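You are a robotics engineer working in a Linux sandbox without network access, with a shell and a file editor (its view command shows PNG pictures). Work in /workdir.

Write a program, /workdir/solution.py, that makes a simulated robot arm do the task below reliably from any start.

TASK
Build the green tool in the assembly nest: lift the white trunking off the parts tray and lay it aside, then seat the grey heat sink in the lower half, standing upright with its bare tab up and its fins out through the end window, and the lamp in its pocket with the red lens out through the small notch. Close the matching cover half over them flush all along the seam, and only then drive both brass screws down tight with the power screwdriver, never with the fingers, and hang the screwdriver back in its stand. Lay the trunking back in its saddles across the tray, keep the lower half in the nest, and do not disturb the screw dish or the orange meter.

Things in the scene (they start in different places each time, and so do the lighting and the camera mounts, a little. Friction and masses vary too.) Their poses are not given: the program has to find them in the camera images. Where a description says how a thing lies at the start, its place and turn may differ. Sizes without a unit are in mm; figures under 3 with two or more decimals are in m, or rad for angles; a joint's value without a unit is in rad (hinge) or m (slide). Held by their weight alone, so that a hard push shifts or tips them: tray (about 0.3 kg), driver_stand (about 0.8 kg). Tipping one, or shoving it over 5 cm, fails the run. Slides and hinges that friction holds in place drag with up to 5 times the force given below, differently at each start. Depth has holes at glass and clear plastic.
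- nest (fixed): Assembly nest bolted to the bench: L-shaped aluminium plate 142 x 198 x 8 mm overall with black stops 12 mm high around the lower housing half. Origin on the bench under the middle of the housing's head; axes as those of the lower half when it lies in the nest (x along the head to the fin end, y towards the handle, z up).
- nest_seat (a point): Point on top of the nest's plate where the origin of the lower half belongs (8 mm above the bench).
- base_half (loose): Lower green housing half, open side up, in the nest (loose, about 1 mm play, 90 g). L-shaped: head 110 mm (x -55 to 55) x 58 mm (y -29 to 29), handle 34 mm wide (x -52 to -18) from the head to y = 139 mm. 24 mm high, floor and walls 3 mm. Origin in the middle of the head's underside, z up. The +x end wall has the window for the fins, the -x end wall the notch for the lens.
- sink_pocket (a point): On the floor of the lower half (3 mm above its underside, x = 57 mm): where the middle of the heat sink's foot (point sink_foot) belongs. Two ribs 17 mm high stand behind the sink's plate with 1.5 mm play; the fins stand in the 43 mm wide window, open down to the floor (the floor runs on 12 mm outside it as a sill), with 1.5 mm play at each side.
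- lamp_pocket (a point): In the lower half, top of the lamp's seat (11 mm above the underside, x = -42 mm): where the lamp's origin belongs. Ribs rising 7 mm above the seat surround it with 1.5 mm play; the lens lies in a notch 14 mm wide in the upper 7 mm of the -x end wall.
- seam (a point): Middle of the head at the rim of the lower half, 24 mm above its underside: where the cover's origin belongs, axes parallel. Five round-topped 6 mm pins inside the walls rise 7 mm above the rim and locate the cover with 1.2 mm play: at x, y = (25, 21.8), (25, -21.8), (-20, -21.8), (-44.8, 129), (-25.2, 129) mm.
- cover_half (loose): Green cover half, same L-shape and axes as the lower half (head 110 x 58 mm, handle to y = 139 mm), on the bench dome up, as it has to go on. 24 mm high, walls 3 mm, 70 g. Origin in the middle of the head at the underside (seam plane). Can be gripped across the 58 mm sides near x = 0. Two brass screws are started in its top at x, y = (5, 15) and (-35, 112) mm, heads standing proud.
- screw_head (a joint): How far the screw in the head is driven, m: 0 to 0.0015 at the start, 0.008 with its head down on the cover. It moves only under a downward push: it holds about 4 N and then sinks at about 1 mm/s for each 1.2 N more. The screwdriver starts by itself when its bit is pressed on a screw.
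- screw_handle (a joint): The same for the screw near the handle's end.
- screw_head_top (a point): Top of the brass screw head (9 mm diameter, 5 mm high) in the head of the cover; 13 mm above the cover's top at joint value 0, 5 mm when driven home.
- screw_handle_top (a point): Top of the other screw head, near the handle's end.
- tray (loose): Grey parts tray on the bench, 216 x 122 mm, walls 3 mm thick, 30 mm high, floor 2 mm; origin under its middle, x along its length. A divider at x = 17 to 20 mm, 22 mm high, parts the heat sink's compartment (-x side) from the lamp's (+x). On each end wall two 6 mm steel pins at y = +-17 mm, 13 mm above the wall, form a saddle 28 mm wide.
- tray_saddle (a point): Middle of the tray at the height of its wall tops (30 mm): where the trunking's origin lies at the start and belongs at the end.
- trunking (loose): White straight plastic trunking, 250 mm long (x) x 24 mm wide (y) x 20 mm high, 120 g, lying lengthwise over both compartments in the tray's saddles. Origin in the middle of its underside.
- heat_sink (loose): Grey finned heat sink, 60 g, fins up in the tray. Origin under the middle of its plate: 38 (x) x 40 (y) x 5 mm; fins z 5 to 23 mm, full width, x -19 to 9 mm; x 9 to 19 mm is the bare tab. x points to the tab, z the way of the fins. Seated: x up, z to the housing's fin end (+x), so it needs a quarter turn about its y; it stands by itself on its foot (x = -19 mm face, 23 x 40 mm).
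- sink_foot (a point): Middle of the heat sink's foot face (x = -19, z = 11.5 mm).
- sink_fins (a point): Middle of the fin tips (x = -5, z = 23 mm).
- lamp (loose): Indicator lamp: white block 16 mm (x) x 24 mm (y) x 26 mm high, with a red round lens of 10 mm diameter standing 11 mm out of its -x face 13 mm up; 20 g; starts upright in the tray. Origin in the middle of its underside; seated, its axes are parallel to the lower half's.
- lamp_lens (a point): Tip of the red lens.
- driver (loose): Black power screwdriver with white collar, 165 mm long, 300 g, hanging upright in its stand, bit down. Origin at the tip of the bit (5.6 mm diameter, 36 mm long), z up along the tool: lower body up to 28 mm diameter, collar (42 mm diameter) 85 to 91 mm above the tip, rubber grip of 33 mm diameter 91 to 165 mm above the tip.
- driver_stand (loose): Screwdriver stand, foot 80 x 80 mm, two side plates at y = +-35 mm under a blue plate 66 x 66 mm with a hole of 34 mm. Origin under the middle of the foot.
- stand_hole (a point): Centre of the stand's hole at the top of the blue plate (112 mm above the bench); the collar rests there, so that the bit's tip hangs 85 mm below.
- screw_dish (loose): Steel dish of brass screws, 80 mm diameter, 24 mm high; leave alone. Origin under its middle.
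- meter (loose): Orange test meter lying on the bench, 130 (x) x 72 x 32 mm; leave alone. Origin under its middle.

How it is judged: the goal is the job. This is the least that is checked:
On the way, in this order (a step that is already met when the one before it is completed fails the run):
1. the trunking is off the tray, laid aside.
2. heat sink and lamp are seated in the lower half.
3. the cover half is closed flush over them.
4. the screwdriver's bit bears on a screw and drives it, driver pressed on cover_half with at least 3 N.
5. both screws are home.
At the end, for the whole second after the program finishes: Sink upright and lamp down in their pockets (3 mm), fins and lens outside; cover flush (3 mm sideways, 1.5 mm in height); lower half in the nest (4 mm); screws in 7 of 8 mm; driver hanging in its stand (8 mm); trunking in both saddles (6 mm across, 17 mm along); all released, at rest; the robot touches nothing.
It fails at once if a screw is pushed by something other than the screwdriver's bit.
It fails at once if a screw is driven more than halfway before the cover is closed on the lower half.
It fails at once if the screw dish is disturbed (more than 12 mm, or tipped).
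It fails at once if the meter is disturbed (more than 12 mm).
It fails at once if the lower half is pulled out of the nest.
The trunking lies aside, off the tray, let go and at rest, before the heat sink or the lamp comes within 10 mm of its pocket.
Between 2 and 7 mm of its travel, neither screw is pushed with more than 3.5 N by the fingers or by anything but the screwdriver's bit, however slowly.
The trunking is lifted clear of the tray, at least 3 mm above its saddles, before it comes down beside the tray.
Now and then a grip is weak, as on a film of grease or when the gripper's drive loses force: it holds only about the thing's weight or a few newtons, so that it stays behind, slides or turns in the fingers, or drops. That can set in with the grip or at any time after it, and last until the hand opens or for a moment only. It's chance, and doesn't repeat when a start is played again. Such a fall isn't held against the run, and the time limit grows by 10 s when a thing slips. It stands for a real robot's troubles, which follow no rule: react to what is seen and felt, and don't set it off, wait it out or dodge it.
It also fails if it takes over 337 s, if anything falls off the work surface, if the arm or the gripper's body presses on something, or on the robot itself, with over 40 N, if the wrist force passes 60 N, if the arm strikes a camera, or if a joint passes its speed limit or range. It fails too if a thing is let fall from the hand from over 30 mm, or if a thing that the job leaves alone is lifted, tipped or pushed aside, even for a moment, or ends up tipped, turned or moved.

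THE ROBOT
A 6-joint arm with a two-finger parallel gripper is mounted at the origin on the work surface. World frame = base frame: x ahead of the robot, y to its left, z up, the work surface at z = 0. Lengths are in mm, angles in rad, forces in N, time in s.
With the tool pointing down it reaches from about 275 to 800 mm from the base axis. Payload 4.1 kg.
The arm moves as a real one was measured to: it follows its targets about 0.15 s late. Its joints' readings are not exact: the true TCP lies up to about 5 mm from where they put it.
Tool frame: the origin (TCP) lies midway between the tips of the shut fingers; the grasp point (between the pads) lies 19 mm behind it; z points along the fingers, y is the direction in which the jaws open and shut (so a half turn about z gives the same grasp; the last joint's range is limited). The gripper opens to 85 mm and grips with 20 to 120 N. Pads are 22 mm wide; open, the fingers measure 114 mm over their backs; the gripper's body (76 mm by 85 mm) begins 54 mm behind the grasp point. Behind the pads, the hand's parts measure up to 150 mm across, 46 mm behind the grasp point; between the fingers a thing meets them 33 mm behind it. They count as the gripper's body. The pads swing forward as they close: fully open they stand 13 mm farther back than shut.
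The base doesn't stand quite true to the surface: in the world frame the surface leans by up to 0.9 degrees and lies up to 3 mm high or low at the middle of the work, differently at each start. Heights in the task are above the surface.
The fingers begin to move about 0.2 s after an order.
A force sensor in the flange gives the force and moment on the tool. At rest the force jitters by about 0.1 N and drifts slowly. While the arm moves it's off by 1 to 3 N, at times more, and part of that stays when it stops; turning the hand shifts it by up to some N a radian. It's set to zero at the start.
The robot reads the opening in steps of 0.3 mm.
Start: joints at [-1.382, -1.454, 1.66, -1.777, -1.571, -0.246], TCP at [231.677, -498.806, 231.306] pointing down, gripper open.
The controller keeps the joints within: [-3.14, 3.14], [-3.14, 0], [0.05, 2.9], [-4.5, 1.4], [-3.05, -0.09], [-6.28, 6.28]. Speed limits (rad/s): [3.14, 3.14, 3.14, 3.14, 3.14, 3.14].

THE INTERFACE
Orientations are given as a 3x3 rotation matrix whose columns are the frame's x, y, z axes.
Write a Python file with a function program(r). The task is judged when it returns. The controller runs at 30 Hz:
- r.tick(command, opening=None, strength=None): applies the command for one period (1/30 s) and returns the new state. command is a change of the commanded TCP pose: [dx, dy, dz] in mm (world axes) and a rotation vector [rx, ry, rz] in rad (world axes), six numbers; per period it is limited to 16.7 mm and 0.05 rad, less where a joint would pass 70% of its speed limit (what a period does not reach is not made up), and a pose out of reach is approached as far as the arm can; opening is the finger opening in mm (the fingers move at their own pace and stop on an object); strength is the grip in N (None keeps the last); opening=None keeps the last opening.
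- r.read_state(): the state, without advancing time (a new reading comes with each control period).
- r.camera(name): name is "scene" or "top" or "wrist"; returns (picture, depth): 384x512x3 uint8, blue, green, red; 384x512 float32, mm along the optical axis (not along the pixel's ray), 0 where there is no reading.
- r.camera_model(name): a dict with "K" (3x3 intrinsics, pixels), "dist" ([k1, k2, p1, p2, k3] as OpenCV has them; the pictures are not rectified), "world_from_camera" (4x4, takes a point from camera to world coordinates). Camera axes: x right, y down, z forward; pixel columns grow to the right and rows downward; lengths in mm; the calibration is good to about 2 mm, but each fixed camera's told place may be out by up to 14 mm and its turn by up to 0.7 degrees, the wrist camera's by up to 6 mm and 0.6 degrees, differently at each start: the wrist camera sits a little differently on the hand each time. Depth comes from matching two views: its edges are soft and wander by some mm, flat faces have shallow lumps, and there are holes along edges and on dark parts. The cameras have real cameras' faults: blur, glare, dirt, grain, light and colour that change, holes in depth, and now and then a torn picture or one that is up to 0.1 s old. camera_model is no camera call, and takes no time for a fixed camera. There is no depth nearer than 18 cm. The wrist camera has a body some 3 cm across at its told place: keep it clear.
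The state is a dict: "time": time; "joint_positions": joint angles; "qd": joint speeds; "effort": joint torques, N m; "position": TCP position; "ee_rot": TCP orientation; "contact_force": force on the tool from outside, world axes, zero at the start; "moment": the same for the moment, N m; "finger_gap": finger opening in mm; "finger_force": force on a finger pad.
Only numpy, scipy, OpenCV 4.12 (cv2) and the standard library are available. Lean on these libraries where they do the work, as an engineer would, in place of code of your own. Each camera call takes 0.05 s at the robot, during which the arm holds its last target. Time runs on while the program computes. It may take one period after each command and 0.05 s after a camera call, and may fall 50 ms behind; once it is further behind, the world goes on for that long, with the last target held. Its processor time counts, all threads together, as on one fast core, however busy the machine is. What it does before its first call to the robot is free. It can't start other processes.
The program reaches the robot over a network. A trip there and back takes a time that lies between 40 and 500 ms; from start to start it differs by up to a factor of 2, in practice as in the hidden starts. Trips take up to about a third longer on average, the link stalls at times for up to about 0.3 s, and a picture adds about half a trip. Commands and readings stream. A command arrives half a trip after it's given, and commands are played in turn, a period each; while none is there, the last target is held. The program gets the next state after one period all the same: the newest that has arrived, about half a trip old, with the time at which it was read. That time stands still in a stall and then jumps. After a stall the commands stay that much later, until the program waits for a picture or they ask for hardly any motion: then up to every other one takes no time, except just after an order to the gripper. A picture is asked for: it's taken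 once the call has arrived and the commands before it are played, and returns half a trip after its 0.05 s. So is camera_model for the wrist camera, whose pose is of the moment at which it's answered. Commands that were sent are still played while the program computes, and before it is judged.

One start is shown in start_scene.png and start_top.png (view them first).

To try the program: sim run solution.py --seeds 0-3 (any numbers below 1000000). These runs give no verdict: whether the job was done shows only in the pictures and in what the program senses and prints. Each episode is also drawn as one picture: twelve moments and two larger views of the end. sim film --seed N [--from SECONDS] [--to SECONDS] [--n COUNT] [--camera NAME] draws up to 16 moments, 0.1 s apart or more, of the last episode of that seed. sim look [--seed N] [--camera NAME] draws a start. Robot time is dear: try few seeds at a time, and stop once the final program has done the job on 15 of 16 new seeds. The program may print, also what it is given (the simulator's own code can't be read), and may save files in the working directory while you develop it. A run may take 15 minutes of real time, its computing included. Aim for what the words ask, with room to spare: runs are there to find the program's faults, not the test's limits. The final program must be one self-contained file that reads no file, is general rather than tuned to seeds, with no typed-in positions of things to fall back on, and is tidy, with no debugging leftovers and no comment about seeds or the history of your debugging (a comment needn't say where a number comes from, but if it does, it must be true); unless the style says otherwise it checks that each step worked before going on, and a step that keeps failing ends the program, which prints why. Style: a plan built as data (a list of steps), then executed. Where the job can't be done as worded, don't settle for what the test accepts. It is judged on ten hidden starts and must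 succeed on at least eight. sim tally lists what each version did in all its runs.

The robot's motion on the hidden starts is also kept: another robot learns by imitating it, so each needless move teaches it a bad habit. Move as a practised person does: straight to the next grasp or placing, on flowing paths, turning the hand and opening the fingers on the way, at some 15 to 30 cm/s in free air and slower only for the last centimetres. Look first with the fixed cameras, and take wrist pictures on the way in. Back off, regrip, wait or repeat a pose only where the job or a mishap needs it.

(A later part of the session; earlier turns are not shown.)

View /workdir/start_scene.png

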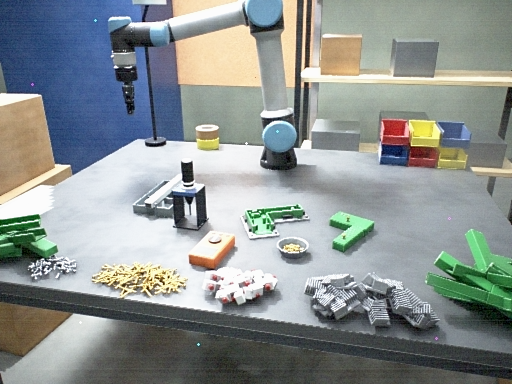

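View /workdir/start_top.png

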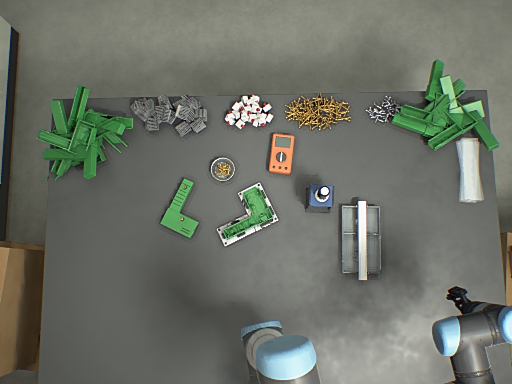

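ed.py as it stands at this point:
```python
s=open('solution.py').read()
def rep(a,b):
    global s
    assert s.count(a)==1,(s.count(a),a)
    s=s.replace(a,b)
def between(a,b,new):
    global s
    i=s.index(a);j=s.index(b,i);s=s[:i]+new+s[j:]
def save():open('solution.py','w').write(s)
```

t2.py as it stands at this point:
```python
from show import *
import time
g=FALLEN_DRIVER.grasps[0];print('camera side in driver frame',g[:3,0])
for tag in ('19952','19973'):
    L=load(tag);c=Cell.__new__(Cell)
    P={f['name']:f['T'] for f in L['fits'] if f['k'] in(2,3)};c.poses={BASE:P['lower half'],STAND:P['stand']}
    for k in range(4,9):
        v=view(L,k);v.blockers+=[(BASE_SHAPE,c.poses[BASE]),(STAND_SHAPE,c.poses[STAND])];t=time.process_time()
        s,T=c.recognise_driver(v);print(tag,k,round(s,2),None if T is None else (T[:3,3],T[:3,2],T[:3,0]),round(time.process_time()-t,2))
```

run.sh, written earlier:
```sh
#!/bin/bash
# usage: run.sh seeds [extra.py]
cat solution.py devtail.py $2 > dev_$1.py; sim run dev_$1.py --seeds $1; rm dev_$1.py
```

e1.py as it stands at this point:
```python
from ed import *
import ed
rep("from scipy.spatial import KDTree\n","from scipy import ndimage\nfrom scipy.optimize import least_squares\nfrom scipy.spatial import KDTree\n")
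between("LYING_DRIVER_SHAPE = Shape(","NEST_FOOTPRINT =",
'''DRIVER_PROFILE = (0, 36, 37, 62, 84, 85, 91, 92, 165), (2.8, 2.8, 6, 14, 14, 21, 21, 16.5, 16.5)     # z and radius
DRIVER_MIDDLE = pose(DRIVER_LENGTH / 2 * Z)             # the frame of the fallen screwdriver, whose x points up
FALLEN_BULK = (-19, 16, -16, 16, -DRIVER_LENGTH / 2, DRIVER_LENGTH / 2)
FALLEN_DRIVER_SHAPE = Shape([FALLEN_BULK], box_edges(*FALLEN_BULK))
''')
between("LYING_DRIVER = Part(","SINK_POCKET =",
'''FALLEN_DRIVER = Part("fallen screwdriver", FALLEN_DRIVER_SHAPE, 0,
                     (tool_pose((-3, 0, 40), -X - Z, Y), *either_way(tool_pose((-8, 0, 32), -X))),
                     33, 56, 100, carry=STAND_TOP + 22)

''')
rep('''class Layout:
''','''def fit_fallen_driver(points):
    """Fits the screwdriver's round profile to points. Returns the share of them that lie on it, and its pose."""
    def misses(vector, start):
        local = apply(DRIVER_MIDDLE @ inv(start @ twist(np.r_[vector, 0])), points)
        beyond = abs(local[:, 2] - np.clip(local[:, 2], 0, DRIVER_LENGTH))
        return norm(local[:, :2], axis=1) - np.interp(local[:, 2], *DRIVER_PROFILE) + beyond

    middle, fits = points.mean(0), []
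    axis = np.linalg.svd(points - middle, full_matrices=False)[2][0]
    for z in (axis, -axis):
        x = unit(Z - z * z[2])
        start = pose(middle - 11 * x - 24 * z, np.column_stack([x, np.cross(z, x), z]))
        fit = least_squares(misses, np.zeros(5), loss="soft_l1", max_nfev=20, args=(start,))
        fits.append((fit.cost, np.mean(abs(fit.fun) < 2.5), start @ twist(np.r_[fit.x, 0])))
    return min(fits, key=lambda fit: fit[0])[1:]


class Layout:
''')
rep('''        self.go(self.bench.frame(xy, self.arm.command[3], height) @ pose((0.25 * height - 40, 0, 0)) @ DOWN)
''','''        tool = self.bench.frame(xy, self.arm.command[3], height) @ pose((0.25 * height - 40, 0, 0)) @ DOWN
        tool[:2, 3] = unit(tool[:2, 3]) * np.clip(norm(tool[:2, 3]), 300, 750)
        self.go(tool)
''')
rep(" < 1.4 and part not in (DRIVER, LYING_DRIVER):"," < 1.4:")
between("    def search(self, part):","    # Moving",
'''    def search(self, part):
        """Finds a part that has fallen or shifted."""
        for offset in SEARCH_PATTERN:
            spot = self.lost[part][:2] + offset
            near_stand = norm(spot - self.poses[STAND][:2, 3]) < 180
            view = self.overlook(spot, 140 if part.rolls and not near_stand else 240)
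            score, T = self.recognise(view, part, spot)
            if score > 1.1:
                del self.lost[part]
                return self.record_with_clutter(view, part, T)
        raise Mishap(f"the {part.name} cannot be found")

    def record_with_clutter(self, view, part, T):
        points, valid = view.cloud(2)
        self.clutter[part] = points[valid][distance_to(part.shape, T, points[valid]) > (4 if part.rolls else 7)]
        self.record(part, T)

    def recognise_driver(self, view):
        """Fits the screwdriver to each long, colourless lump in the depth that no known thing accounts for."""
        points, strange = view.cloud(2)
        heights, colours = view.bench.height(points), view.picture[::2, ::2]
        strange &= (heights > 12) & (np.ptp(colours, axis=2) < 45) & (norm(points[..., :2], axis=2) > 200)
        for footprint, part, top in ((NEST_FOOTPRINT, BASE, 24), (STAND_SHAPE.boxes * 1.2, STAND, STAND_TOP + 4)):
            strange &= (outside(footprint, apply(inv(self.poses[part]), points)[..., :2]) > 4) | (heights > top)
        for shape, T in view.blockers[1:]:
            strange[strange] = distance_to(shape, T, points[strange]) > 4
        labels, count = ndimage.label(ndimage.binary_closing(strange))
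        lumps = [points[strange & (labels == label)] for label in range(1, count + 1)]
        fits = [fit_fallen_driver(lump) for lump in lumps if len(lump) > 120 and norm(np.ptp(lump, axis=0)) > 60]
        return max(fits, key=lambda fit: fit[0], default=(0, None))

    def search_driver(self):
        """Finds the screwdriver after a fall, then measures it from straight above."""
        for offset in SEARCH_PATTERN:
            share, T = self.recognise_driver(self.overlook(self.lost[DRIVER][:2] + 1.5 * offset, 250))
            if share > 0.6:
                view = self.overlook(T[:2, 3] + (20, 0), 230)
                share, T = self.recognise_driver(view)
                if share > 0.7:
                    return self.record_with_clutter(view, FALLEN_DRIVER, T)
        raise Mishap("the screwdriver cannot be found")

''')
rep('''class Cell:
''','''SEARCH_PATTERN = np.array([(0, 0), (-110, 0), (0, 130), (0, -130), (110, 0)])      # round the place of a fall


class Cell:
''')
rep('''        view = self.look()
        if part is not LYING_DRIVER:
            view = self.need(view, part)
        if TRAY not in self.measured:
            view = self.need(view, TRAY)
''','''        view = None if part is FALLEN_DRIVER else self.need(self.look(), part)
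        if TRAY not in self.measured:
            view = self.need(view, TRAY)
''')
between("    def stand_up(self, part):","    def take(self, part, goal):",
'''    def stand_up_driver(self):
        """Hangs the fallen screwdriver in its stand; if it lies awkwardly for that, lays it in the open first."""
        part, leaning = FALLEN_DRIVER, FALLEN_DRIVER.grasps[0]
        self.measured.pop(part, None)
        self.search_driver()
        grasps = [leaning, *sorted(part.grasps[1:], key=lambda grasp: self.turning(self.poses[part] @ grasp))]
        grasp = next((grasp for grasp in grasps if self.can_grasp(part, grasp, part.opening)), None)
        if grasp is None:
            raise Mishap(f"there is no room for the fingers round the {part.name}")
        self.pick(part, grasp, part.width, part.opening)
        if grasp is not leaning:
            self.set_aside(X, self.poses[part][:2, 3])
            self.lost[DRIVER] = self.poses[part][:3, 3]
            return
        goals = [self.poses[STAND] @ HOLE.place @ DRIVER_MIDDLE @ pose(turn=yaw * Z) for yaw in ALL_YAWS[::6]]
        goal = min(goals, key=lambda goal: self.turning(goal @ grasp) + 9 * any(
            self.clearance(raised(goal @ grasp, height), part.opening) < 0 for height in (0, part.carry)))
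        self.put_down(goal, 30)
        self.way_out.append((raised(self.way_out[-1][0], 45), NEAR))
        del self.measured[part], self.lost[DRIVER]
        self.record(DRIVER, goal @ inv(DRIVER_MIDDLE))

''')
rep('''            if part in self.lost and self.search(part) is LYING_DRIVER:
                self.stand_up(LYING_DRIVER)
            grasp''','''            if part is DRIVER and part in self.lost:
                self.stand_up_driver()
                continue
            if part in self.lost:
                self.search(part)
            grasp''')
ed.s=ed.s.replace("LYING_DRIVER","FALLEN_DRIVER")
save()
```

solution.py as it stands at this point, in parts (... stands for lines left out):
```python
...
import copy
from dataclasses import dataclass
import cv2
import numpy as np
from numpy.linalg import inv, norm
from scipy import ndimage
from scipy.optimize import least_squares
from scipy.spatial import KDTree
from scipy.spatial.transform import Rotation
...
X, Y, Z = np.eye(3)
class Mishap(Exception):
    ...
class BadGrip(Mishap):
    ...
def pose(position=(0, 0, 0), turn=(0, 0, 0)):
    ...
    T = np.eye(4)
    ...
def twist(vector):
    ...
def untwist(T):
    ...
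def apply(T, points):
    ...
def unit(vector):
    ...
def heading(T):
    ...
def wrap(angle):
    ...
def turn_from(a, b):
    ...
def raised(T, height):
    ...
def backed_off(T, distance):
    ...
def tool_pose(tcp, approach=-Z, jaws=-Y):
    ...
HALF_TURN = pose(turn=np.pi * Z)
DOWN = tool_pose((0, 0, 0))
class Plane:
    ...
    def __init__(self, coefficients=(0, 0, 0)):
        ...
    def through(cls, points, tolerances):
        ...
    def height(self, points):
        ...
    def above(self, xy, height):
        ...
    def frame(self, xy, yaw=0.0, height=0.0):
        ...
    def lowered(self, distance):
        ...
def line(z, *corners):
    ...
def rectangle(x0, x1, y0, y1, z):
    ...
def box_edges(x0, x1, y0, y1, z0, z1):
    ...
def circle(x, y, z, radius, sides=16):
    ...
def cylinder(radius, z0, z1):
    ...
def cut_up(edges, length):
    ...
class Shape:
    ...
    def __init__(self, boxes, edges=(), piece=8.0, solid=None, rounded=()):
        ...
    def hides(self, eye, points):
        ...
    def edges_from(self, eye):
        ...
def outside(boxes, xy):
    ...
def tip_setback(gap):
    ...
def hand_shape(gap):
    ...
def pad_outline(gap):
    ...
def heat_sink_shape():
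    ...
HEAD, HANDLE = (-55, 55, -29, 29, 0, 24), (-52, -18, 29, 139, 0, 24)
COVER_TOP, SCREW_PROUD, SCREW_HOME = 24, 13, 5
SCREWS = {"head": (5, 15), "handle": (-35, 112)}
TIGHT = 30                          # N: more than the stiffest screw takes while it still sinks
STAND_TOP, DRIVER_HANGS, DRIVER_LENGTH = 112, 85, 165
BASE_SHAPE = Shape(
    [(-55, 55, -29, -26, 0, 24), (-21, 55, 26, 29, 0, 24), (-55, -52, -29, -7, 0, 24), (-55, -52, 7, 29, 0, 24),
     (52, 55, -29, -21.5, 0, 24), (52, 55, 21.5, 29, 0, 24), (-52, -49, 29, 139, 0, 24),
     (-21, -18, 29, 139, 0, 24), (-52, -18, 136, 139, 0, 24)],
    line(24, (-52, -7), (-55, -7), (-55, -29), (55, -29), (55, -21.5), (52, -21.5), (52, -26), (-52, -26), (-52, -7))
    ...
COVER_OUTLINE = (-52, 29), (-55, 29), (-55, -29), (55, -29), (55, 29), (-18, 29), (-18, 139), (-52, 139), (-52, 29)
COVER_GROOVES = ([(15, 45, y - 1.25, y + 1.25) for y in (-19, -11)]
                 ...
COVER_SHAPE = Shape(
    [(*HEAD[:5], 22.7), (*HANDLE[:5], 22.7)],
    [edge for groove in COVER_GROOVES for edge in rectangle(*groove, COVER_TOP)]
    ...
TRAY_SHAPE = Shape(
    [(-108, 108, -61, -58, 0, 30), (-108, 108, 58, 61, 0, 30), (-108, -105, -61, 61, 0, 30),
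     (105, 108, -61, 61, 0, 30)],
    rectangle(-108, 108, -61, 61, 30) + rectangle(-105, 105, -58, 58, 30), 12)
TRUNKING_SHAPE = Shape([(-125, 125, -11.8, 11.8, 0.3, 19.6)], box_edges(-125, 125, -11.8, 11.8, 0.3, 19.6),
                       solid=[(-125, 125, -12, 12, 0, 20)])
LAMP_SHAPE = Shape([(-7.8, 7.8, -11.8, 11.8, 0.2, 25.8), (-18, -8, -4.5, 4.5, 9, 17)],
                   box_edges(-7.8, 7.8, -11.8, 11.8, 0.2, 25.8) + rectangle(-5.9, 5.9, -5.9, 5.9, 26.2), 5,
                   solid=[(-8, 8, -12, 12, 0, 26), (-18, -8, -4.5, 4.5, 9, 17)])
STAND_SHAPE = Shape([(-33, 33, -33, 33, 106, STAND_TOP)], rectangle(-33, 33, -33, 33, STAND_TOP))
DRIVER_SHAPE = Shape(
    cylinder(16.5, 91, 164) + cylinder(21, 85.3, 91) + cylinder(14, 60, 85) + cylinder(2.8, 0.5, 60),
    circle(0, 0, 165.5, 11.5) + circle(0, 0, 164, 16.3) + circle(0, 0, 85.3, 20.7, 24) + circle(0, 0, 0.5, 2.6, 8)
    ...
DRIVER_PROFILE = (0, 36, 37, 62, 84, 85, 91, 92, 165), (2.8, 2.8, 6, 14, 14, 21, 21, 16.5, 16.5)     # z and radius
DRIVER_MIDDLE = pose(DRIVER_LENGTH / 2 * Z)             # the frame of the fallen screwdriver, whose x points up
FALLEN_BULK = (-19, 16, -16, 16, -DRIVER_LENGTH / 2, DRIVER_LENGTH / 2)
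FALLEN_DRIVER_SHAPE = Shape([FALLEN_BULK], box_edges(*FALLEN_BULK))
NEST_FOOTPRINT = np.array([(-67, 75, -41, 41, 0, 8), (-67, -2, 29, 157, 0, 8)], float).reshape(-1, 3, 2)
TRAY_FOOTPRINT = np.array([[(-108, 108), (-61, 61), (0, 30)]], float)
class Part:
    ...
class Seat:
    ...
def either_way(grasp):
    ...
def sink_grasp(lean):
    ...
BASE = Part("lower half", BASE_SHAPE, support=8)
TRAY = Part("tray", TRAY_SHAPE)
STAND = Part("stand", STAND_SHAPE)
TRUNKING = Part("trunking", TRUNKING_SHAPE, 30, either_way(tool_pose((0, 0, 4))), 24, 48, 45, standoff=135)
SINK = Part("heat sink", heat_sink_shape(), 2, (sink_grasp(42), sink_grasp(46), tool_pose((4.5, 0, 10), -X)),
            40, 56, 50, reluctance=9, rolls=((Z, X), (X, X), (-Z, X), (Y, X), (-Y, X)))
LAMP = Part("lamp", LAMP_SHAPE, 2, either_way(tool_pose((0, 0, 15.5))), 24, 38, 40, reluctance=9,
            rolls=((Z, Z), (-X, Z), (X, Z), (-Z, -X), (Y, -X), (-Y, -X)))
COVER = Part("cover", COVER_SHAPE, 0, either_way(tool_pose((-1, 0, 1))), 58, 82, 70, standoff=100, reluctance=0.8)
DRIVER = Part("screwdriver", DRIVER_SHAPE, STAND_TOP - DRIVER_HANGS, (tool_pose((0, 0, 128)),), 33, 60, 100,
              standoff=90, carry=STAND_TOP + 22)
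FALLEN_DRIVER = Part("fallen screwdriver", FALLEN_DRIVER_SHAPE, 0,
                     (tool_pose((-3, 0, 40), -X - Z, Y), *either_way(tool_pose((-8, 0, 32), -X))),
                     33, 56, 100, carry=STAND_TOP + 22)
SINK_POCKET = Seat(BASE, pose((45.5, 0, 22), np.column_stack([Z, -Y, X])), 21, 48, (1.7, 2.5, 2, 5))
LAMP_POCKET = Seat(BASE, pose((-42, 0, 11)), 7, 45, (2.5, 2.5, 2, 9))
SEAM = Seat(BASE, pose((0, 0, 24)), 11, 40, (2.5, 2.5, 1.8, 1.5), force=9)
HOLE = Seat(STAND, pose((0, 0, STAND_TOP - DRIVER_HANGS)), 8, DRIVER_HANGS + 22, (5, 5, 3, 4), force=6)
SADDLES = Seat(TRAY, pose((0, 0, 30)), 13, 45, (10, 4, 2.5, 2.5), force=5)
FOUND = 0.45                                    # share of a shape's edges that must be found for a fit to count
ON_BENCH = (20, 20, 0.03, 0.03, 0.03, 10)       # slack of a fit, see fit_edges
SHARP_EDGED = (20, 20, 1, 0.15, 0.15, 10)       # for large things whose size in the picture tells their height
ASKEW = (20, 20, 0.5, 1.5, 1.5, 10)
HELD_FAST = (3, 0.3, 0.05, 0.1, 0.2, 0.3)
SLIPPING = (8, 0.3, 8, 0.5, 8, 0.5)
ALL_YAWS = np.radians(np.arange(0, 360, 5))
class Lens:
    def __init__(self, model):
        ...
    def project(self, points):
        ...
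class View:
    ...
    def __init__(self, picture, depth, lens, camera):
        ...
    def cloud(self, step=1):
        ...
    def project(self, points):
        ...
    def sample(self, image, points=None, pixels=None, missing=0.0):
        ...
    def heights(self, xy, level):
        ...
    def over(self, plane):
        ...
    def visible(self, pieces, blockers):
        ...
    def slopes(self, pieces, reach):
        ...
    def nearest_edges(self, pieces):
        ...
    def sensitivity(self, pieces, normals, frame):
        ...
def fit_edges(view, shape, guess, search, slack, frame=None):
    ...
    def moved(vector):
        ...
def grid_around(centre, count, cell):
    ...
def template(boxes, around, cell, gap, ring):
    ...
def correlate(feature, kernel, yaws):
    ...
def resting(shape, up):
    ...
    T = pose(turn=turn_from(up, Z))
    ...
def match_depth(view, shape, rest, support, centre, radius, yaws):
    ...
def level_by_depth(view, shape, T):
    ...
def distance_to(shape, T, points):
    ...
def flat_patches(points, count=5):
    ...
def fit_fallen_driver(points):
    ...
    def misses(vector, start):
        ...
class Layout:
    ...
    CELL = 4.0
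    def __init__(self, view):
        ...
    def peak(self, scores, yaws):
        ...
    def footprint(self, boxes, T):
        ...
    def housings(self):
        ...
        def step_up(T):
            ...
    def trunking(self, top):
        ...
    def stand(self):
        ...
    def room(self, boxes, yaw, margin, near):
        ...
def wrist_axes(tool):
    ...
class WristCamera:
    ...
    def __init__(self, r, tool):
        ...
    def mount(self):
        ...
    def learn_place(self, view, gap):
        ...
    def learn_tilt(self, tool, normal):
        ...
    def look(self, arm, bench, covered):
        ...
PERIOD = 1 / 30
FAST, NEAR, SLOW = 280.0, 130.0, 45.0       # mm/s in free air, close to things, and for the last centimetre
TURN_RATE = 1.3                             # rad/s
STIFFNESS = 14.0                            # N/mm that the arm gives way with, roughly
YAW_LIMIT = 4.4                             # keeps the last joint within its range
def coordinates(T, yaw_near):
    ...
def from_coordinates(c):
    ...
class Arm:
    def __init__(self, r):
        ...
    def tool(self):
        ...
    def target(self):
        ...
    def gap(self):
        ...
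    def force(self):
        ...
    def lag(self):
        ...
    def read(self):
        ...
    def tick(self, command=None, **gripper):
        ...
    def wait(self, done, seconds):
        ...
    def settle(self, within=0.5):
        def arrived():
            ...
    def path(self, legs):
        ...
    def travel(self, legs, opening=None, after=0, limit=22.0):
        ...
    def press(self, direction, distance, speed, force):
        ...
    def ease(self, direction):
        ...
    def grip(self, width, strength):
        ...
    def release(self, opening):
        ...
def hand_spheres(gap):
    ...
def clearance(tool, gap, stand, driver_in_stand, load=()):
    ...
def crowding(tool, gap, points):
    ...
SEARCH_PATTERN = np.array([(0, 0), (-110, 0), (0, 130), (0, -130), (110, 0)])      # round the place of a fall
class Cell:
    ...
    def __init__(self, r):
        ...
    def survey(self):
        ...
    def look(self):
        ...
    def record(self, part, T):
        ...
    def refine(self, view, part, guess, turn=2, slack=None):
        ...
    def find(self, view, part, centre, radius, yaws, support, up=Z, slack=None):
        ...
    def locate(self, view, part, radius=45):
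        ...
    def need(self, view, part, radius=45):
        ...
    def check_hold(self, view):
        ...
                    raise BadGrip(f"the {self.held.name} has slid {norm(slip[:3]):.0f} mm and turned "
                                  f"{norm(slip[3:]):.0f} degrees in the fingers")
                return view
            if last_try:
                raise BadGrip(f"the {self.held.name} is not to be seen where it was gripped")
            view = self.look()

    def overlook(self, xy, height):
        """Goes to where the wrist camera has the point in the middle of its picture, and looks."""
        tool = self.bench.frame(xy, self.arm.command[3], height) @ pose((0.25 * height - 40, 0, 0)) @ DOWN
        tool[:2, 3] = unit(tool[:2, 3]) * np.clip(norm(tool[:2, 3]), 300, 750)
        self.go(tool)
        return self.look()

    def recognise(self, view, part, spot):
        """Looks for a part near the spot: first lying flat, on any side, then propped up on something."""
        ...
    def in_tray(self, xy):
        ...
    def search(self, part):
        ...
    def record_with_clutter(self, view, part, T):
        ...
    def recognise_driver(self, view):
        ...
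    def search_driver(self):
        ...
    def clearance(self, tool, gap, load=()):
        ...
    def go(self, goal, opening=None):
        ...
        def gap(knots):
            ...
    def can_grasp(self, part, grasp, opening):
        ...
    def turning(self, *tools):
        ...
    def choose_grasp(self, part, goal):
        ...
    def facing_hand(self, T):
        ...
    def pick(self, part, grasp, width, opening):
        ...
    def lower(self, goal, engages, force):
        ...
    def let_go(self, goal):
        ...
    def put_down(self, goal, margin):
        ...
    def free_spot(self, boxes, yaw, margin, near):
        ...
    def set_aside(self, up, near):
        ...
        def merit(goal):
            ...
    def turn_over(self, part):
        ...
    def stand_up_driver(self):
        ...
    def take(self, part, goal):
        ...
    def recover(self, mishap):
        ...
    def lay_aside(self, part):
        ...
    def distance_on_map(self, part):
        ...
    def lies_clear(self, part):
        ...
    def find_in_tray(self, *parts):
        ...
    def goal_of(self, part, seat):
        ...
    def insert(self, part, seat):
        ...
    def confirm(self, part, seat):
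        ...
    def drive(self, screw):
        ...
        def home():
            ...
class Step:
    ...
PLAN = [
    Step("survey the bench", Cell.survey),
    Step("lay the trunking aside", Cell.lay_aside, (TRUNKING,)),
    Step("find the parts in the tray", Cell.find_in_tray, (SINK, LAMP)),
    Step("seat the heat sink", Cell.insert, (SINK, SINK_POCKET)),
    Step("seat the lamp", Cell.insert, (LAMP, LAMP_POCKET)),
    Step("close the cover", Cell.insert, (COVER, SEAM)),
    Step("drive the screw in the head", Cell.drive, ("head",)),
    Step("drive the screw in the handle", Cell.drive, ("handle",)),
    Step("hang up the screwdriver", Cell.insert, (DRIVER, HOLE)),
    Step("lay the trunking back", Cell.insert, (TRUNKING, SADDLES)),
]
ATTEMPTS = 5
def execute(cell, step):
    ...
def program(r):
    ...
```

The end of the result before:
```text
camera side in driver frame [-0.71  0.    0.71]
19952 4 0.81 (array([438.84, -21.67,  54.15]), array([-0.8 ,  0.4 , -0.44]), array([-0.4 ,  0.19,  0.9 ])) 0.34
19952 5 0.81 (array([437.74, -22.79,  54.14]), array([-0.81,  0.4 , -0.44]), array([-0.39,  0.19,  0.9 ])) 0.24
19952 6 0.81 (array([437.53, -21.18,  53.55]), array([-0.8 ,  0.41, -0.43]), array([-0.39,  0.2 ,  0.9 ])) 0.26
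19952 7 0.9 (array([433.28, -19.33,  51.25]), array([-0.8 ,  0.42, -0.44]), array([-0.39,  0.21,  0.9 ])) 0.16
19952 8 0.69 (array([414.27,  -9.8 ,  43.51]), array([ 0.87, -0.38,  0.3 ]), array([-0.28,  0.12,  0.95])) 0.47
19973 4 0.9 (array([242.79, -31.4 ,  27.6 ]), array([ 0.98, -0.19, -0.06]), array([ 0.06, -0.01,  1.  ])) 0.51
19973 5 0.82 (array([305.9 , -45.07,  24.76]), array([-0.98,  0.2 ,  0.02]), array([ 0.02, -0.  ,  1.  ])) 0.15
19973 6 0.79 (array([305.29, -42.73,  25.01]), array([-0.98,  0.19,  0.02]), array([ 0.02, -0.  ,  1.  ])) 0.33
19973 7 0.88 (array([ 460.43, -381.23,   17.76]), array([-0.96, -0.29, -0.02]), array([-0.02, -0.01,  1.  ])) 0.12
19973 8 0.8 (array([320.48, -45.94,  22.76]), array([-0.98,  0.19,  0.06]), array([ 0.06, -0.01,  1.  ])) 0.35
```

```bash
cd /workdir && cat > e1.py <<'E'
from ed import *
rep("tool_pose((-3, 0, 40), -X - Z, Y)","tool_pose((-3, 0, 40), -X - Z)")
rep('''    """Fits the screwdriver's round profile to points. Returns the share of them that lie on it, and its pose."""''',
'''    """Fits the screwdriver's round profile to points. Returns a score (1 is perfect) and its pose."""''')
rep('''        fits.append((fit.cost, np.mean(abs(fit.fun) < 2.5), start @ twist(np.r_[fit.x, 0])))
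''','''        score = np.mean(abs(fit.fun) < 2.5) * min(np.ptp(points @ z) / 130, 1)
        fits.append((fit.cost, score, start @ twist(np.r_[fit.x, 0])))
''')
rep('''    def overlook(self, xy, height):
        """Goes to where the wrist camera has the point in the middle of its picture, and looks."""
        tool = self.bench.frame(xy, self.arm.command[3], height) @ pose((0.25 * height - 40, 0, 0)) @ DOWN
''','''    def overlook(self, xy, height, back=0):
        """Looks from where the wrist camera has the point in the middle of its picture, or from further back."""
        tool = self.bench.frame(xy, self.arm.command[3], height) @ pose((0.25 * height - 40 - back, 0, 0)) @ DOWN
''')
between("            share, T = self.recognise_driver(self.overlook(","        raise Mishap(\"the screwdriver cannot be found\")",
'''            score, T = self.recognise_driver(self.overlook(self.lost[DRIVER][:2] + 1.5 * offset, 250, back=60))
            if score > 0.4:
                view = self.overlook(T[:2, 3], 230, back=50)
                score, T = self.recognise_driver(view)
                if score > 0.68:
                    return self.record_with_clutter(view, FALLEN_DRIVER, T)
''')
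save()
E
python3 e1.py && python3 t2.py && ./run.sh 15-16 xc.py
```

```bash
cd /workdir && python3 show.py 20161 | grep -v "   fit\|   depth" | cut -c1-90 | head -120
```

```text
camera side in driver frame [ 0.71  0.   -0.71]
19952 4 0.81 (array([438.84, -21.67,  54.15]), array([-0.8 ,  0.4 , -0.44]), array([-0.4 ,  0.19,  0.9 ])) 0.31
19952 5 0.81 (array([437.74, -22.79,  54.14]), array([-0.81,  0.4 , -0.44]), array([-0.39,  0.19,  0.9 ])) 0.21
19952 6 0.81 (array([437.53, -21.18,  53.55]), array([-0.8 ,  0.41, -0.43]), array([-0.39,  0.2 ,  0.9 ])) 0.39
19952 7 0.59 (array([433.28, -19.33,  51.25]), array([-0.8 ,  0.42, -0.44]), array([-0.39,  0.21,  0.9 ])) 0.2
19952 8 0.69 (array([414.27,  -9.8 ,  43.51]), array([ 0.87, -0.38,  0.3 ]), array([-0.28,  0.12,  0.95])) 0.44
19973 4 0.9 (array([242.79, -31.4 ,  27.6 ]), array([ 0.98, -0.19, -0.06]), array([ 0.06, -0.01,  1.  ])) 0.29
19973 5 0.71 (array([305.9 , -45.07,  24.76]), array([-0.98,  0.2 ,  0.02]), array([ 0.02, -0.  ,  1.  ])) 0.13
19973 6 0.73 (array([305.29, -42.73,  25.01]), array([-0.98,  0.19,  0.02]), array([ 0.02, -0.  ,  1.  ])) 0.3
19973 7 0.58 (array([ 460.43, -381.23,   17.76]), array([-0.96, -0.29, -0.02]), array([-0.02, -0.01,  1.  ])) 0.15
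19973 8 0.47 (array([320.48, -45.94,  22.76]), array([-0.98,  0.19,  0.06]), array([ 0.06, -0.01,  1.  ])) 0.26
seed 15: ran (20.12 s, 0.92 s of it while the program computed)
  peaks (forces smoothed over 0.04 s; joint_speed as a share of its limit): {'wrist_N': 4.33, 'joint_speed': 0.28}
  printed:
       0.8 s  done: survey the bench
       3.5 s  done: u
       9.3 s  t: the part slipped out of the fingers
      12.4 s  t: there is no room for the fingers round the fallen screwdriver
      14.5 s  t: there is no room for the fingers round the fallen screwdriver
      16.6 s  t: there is no room for the fingers round the fallen screwdriver
      18.7 s  t: there is no room for the fingers round the fallen screwdriver
    Stopped: could not t in 5 attempts.
    log 20445_24_7 real 101
seed 16: ran (45.58 s, 0.72 s of it while the program computed)
  peaks (forces smoothed over 0.04 s; joint_speed as a share of its limit): {'wrist_N': 8.7, 'joint_speed': 0.65}
  printed:
       1.0 s  done: survey the bench
       3.5 s  done: u
       9.6 s  t: the part slipped out of the fingers
      30.9 s  t: the part slipped out of the fingers
      37.0 s  done: t
      44.2 s  done: hang up the screwdriver
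    The tool is assembled.
    log 20590_25_938 real 245
seed 15 drawn, picture: /workdir/pics/film_31_15.png
seed 16 drawn, picture: /workdir/pics/film_31_16.png
2 run
```

```text
   0.7 look 1 tcp [ 231.69 -498.8   231.3 ] normal [0.43 0.92] z0 7.3 tilt [ 0.13 -0.11] s
   2.7 go -> None gap 85.4
   3.3 look 2 tcp [ 559.98 -216.01  169.  ] normal [0.21 0.59] z0 2.7 tilt [ 0.1 -0.3] shi
   5.5 grip -> None gap 22.9
   6.3 XX DROP trunking [ 546.93 -226.71   59.49]
   6.8 go -> None gap 30.8
   7.6 release -> None gap 44.5
   7.6 recover -> None gap 44.5
   8.8 go -> None gap 47.9
   9.3 look 3 tcp [ 543.42 -338.28  244.06] normal [0.29 0.65] z0 4.7 tilt [ 0.09 -0.31] s
  10.7 go -> None gap 47.9
  11.3 look 4 tcp [ 533.13 -290.56  143.21] normal [0.26 0.63] z0 4.2 tilt [ 0.1  -0.32] s
  13.4 grip -> None gap 22.0
  14.6 go -> None gap 22.0
  16.8 press -> True gap 22.0
  16.8 lower -> 0.10718431382780906 gap 22.0
  17.2 release -> None gap 36.6
  18.6 go -> None gap 40.0
  19.1 look 5 tcp [ 521.97 -222.77  133.5 ] normal [0.22 0.67] z0 4.0 tilt [ 0.09 -0.33] s
  21.3 go -> None gap 56.1
  21.8 look 6 tcp [ 499.58 -208.49   64.44] normal [0.09 0.42] z0 3.6 tilt [ 0.18 -0.33] s
  23.5 grip -> None gap 38.1
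  24.9 XX DROP heat sink [ 457.56 -197.58  147.77]
  26.3 release -> None gap 54.3
  26.3 recover -> None gap 54.3
  27.1 go -> None gap 56.1
  27.7 look 7 tcp [457.09 -32.82 242.41] normal [0.22 0.46] z0 3.1 tilt [ 0.18 -0.36] shif
  30.3 go -> None gap 56.1
  30.9 look 8 tcp [371.5  -38.26 143.54] normal [0.25 0.5 ] z0 3.6 tilt [ 0.17 -0.37] shif
  32.6 go -> None gap 54.0
  33.1 look 9 tcp [336.26   2.15  74.38] normal [0.27 0.47] z0 3.5 tilt [ 0.17 -0.37] shif
  34.8 grip -> None gap 38.4
  36.2 go -> None gap 38.4
  38.8 press -> True gap 38.4
  38.8 lower -> 0.2615666688178125 gap 38.4
  39.2 release -> None gap 52.8
  39.2 turn_over -> None gap 52.8
  40.6 go -> None gap 56.1
  41.1 look 10 tcp [367.83  41.73  61.5 ] normal [0.08 0.25] z0 2.8 tilt [ 0.17 -0.37] shi
  42.8 grip -> None gap 38.1
  45.9 go -> None gap 38.1
  46.5 look 11 tcp [622.87  84.    78.2 ] normal [0.08 0.43] z0 1.2 tilt [ 0.16 -0.37] shi
  50.1 press -> True gap 38.1
  50.1 lower -> 0.3173212856193216 gap 38.1
  50.6 release -> None gap 52.5
  51.4 go -> None gap 54.0
  51.9 look 12 tcp [622.4   84.53  80.64] normal [0.08 0.44] z0 1.3 tilt [ 0.16 -0.37] shi
  55.3 go -> None gap 38.1
  55.9 look 13 tcp [ 604.27 -270.14   81.77] normal [0.29 0.55] z0 3.6 tilt [ 0.16 -0.36] 
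  57.6 grip -> None gap 22.6
  58.9 XX DROP lamp [ 546.08 -248.46   88.84]
  60.2 release -> None gap 34.5
  60.2 recover -> None gap 34.5
  61.0 go -> None gap 38.1
  61.6 look 14 tcp [360.77 -81.25 143.04] normal [0.32 0.51] z0 4.0 tilt [ 0.15 -0.36] shi
  63.1 go -> None gap 38.1
  63.6 look 15 tcp [250.77 -81.25 144.61] normal [0.37 0.56] z0 4.7 tilt [ 0.15 -0.36] shi
  65.1 go -> None gap 38.1
  65.7 look 16 tcp [ 303.79 -149.64   79.09] normal [0.37 0.58] z0 4.7 tilt [ 0.15 -0.36] 
  67.5 grip -> None gap 22.9
  68.7 go -> None gap 22.9
  71.3 press -> True gap 22.9
  71.4 lower -> 0.027741865213996016 gap 22.9
  71.8 release -> None gap 32.3
  71.8 turn_over -> None gap 32.3
  73.2 go -> None gap 38.1
  73.7 look 17 tcp [ 366.62 -195.11   64.38] normal [0.27 0.69] z0 4.1 tilt [ 0.15 -0.36] 
  75.4 grip -> None gap 22.3
  77.9 go -> None gap 22.0
  80.5 press -> True gap 22.0
  80.6 lower -> -0.06556634445422231 gap 22.0
  81.0 release -> None gap 31.7
  81.0 turn_over -> None gap 31.7
  83.0 go -> None gap 38.1
  83.5 look 18 tcp [ 349.64 -143.38   58.22] normal [0.08 0.5 ] z0 4.0 tilt [ 0.15 -0.36] 
  85.2 grip -> None gap 22.0
  87.4 go -> None gap 22.0
  90.2 press -> True gap 22.0
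  90.3 lower -> -0.11093091519947314 gap 22.0
  90.7 release -> None gap 34.2
  90.7 turn_over -> None gap 34.2
  92.1 go -> None gap 38.1
  92.7 look 19 tcp [ 319.66 -195.06   80.01] normal [0.38 0.62] z0 4.9 tilt [ 0.15 -0.36] 
  94.4 grip -> None gap 22.6
  96.6 go -> None gap 22.6
  97.2 look 20 tcp [534.4   32.84  81.35] normal [0.21 0.39] z0 2.1 tilt [ 0.15 -0.36] shi
  99.5 press -> True gap 22.6
  99.5 lower -> 0.17066465828858396 gap 22.6
  99.9 release -> None gap 32.3
 100.8 go -> None gap 36.6
 101.4 look 21 tcp [535.07  32.23 114.9 ] normal [0.21 0.39] z0 2.2 tilt [ 0.15 -0.36] shi
```

View /workdir/pics/film_31_16.png

```bash
cd /workdir && python3 show.py 20590 | cut -c1-150 | sed -n 18,100p; python3 show.py 20445 | cut -c1-150 | sed -n 18,32p
```

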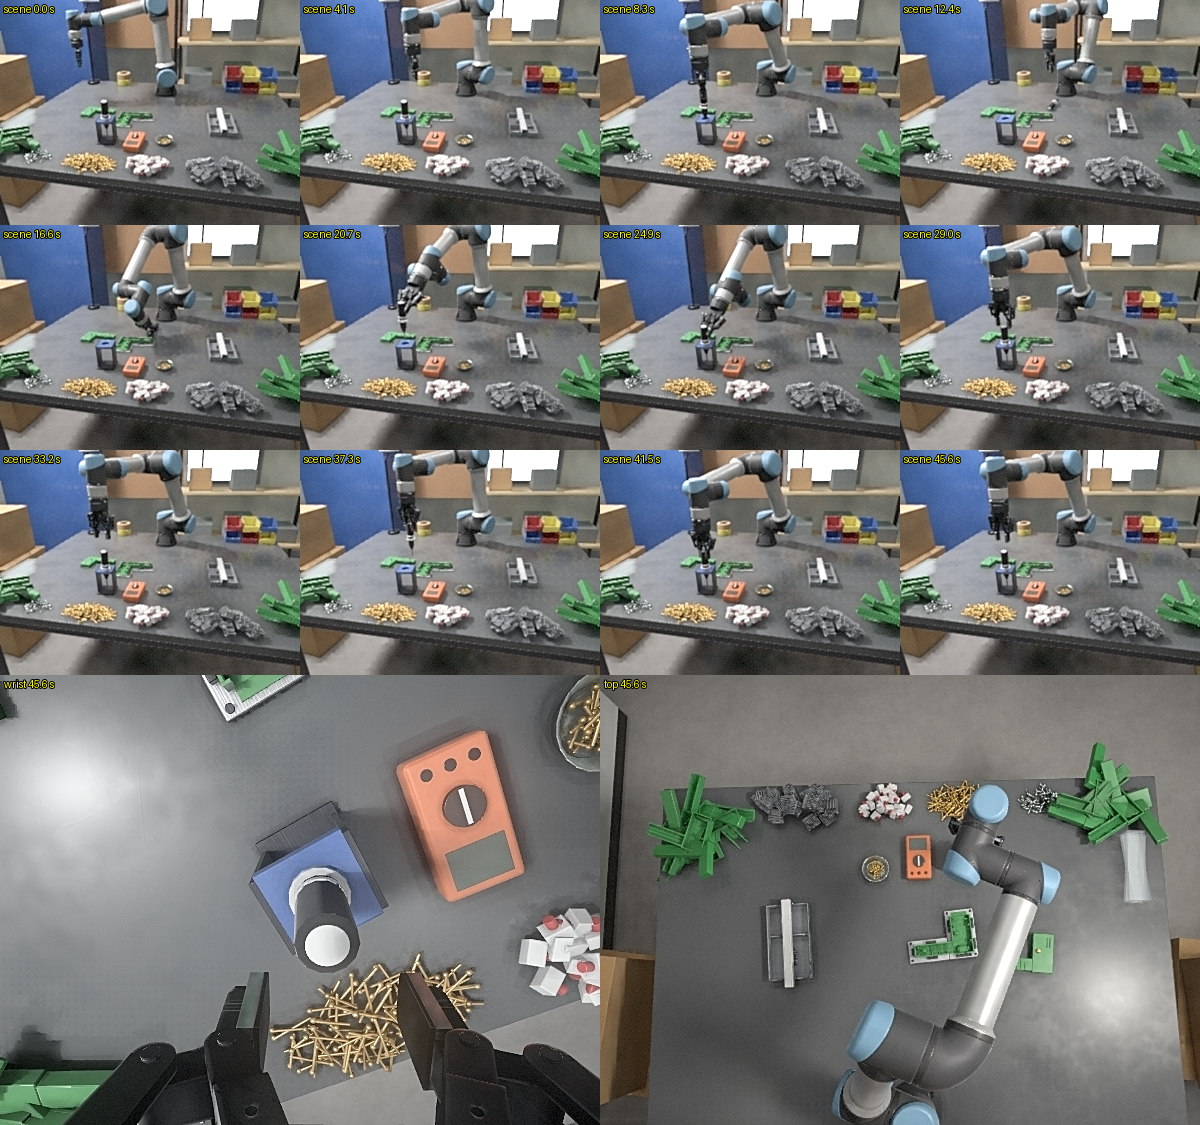

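```text
   7.4 grip -> None gap 31.1
   8.9 XX DROP screwdriver [ 628.04 -136.17  264.52]
   9.6 go -> None gap 29.6
  10.3 release -> None gap 54.3
  10.3 recover -> None gap 54.3
  11.1 go -> None gap 60.1
  11.7 look 4 tcp [431.94 -40.45 256.52] normal [-0.01  0.38] z0 6.1 tilt [ 0.1  -0.02] shift [-3.   -0.72 -3.81  0.33]
  12.7 go -> None gap 60.1
  13.2 look 5 tcp [300.    -2.77 235.87] normal [0.04 0.39] z0 5.8 tilt [ 0.1  -0.02] shift [-3.   -0.72 -3.81  0.33]
  15.5 go -> None gap 56.1
  17.3 grip -> None gap 29.6
  20.3 go -> None gap 29.6
  25.1 press -> True gap 29.6
  25.2 lower -> -1.2527663159448903 gap 29.6
  25.6 release -> None gap 44.2
  27.5 go -> None gap 60.1
  28.1 look 6 tcp [ 695.82 -159.23  252.49] normal [-0.2  0.5] z0 7.5 tilt [0.23 0.17] shift [-3.   -0.72 -3.81  0.33]
  28.1    fit screwdriver q=0.82 moved [-1.11  0.31 -0.    0.    0.01 -0.83] at [ 696.77 -161.35   35.41] 155.4
  28.1    fit stand q=0.96 moved [-0.19 -0.28 -0.    0.   -0.   -0.16] at [ 696.61 -161.65    7.44] 5.7
  30.0 grip -> None gap 31.1
  31.6 release -> None gap 54.3
  31.6 recover -> None gap 54.3
  32.3 go -> None gap 60.1
  32.8 look 7 tcp [ 695.64 -159.48  253.42] normal [-0.22  0.51] z0 7.4 tilt [0.23 0.17] shift [-3.   -0.72 -3.81  0.33]
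  32.8    fit screwdriver q=0.79 moved [-0.14 -0.42 -0.    0.    0.01 -0.6 ] at [ 697.06 -161.01   35.35] 155.6
  32.8    fit stand q=0.96 moved [-0.63 -0.41 -0.    0.   -0.   -0.01] at [ 696.47 -161.48    7.37] 5.7
  34.7 grip -> None gap 31.1
  36.4 go -> None gap 31.1
  37.0 look 8 tcp [ 554.6  -178.85  252.47] normal [-0.19  0.56] z0 7.3 tilt [0.23 0.18] shift [-3.   -0.72 -3.81  0.33]
  37.0    fit screwdriver q=0.47 moved [ 0.71 -0.38  0.02 -0.09 -0.15 -0.  ] at [ 554.   -179.89  124.45] 156.2
  37.0    fit screwdriver q=0.80 moved [-1.11 -0.04  2.7   0.2   0.72 -0.  ] at [ 553.77 -180.14  121.79] 156.2
  38.0 go -> None gap 31.1
  38.9 look 9 tcp [ 694.69 -159.54  271.72] normal [-0.23  0.51] z0 7.6 tilt [0.23 0.18] shift [-3.   -0.72 -3.81  0.33]
  38.9    fit screwdriver q=0.76 moved [ 0.03 -0.01 -0.    0.04  0.08 -0.  ] at [ 695.96 -161.19  141.05] 156.2
  38.9    fit screwdriver q=0.76 moved [ 0.01 -0.01  0.03  0.07  0.11 -0.  ] at [ 695.87 -161.22  141.02] 156.2
  38.9    fit stand q=0.84 moved [-0.03  0.07 -0.   -0.    0.    0.1 ] at [ 696.42 -161.41    7.53] 5.8
  42.2 press -> True gap 31.1
  42.2 lower -> -1.3856419026792417 gap 31.1
  42.7 release -> None gap 44.2
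  43.7 go -> None gap 49.1
  44.2 look 10 tcp [ 694.74 -159.52  241.8 ] normal [-0.21  0.5 ] z0 7.5 tilt [0.23 0.18] shift [-3.   -0.72 -3.81  0.33]
  44.2    fit stand q=0.96 moved [-0.06 -0.06 -0.    0.   -0.   -0.02] at [ 696.37 -161.48    7.46] 5.8
  44.2    fit screwdriver q=0.76 moved [-0.46  0.26 -0.01 -0.01 -0.02  0.  ] at [ 695.78 -161.02   35.3 ] 156.2
   7.2 grip -> None gap 31.1
   8.7 XX DROP screwdriver [ 606.46 -179.95  257.39]
  10.0 release -> None gap 54.3
  10.0 recover -> None gap 54.3
  10.8 go -> None gap 60.1
  11.3 look 4 tcp [414.65  13.73 250.89] normal [-0.4  -0.88] z0 0.2 tilt [-0.11  0.21] shift [ 1.04 -5.11 -4.11  0.  ]
  11.9 go -> None gap 60.1
  12.4 look 5 tcp [423.73   7.67 230.24] normal [-0.41 -0.88] z0 0.2 tilt [-0.11  0.21] shift [ 1.04 -5.11 -4.11  0.  ]
  12.4 recover -> None gap 60.1
  13.0 go -> None gap 60.1
  13.5 look 6 tcp [414.66  13.73 250.24] normal [-0.4  -0.88] z0 0.3 tilt [-0.11  0.21] shift [ 1.04 -5.11 -4.11  0.  ]
  14.1 go -> None gap 60.1
  14.5 look 7 tcp [423.08   7.94 230.35] normal [-0.42 -0.87] z0 0.2 tilt [-0.11  0.21] shift [ 1.04 -5.11 -4.11  0.  ]
  14.5 recover -> None gap 60.1
  15.1 go -> None gap 60.1
```

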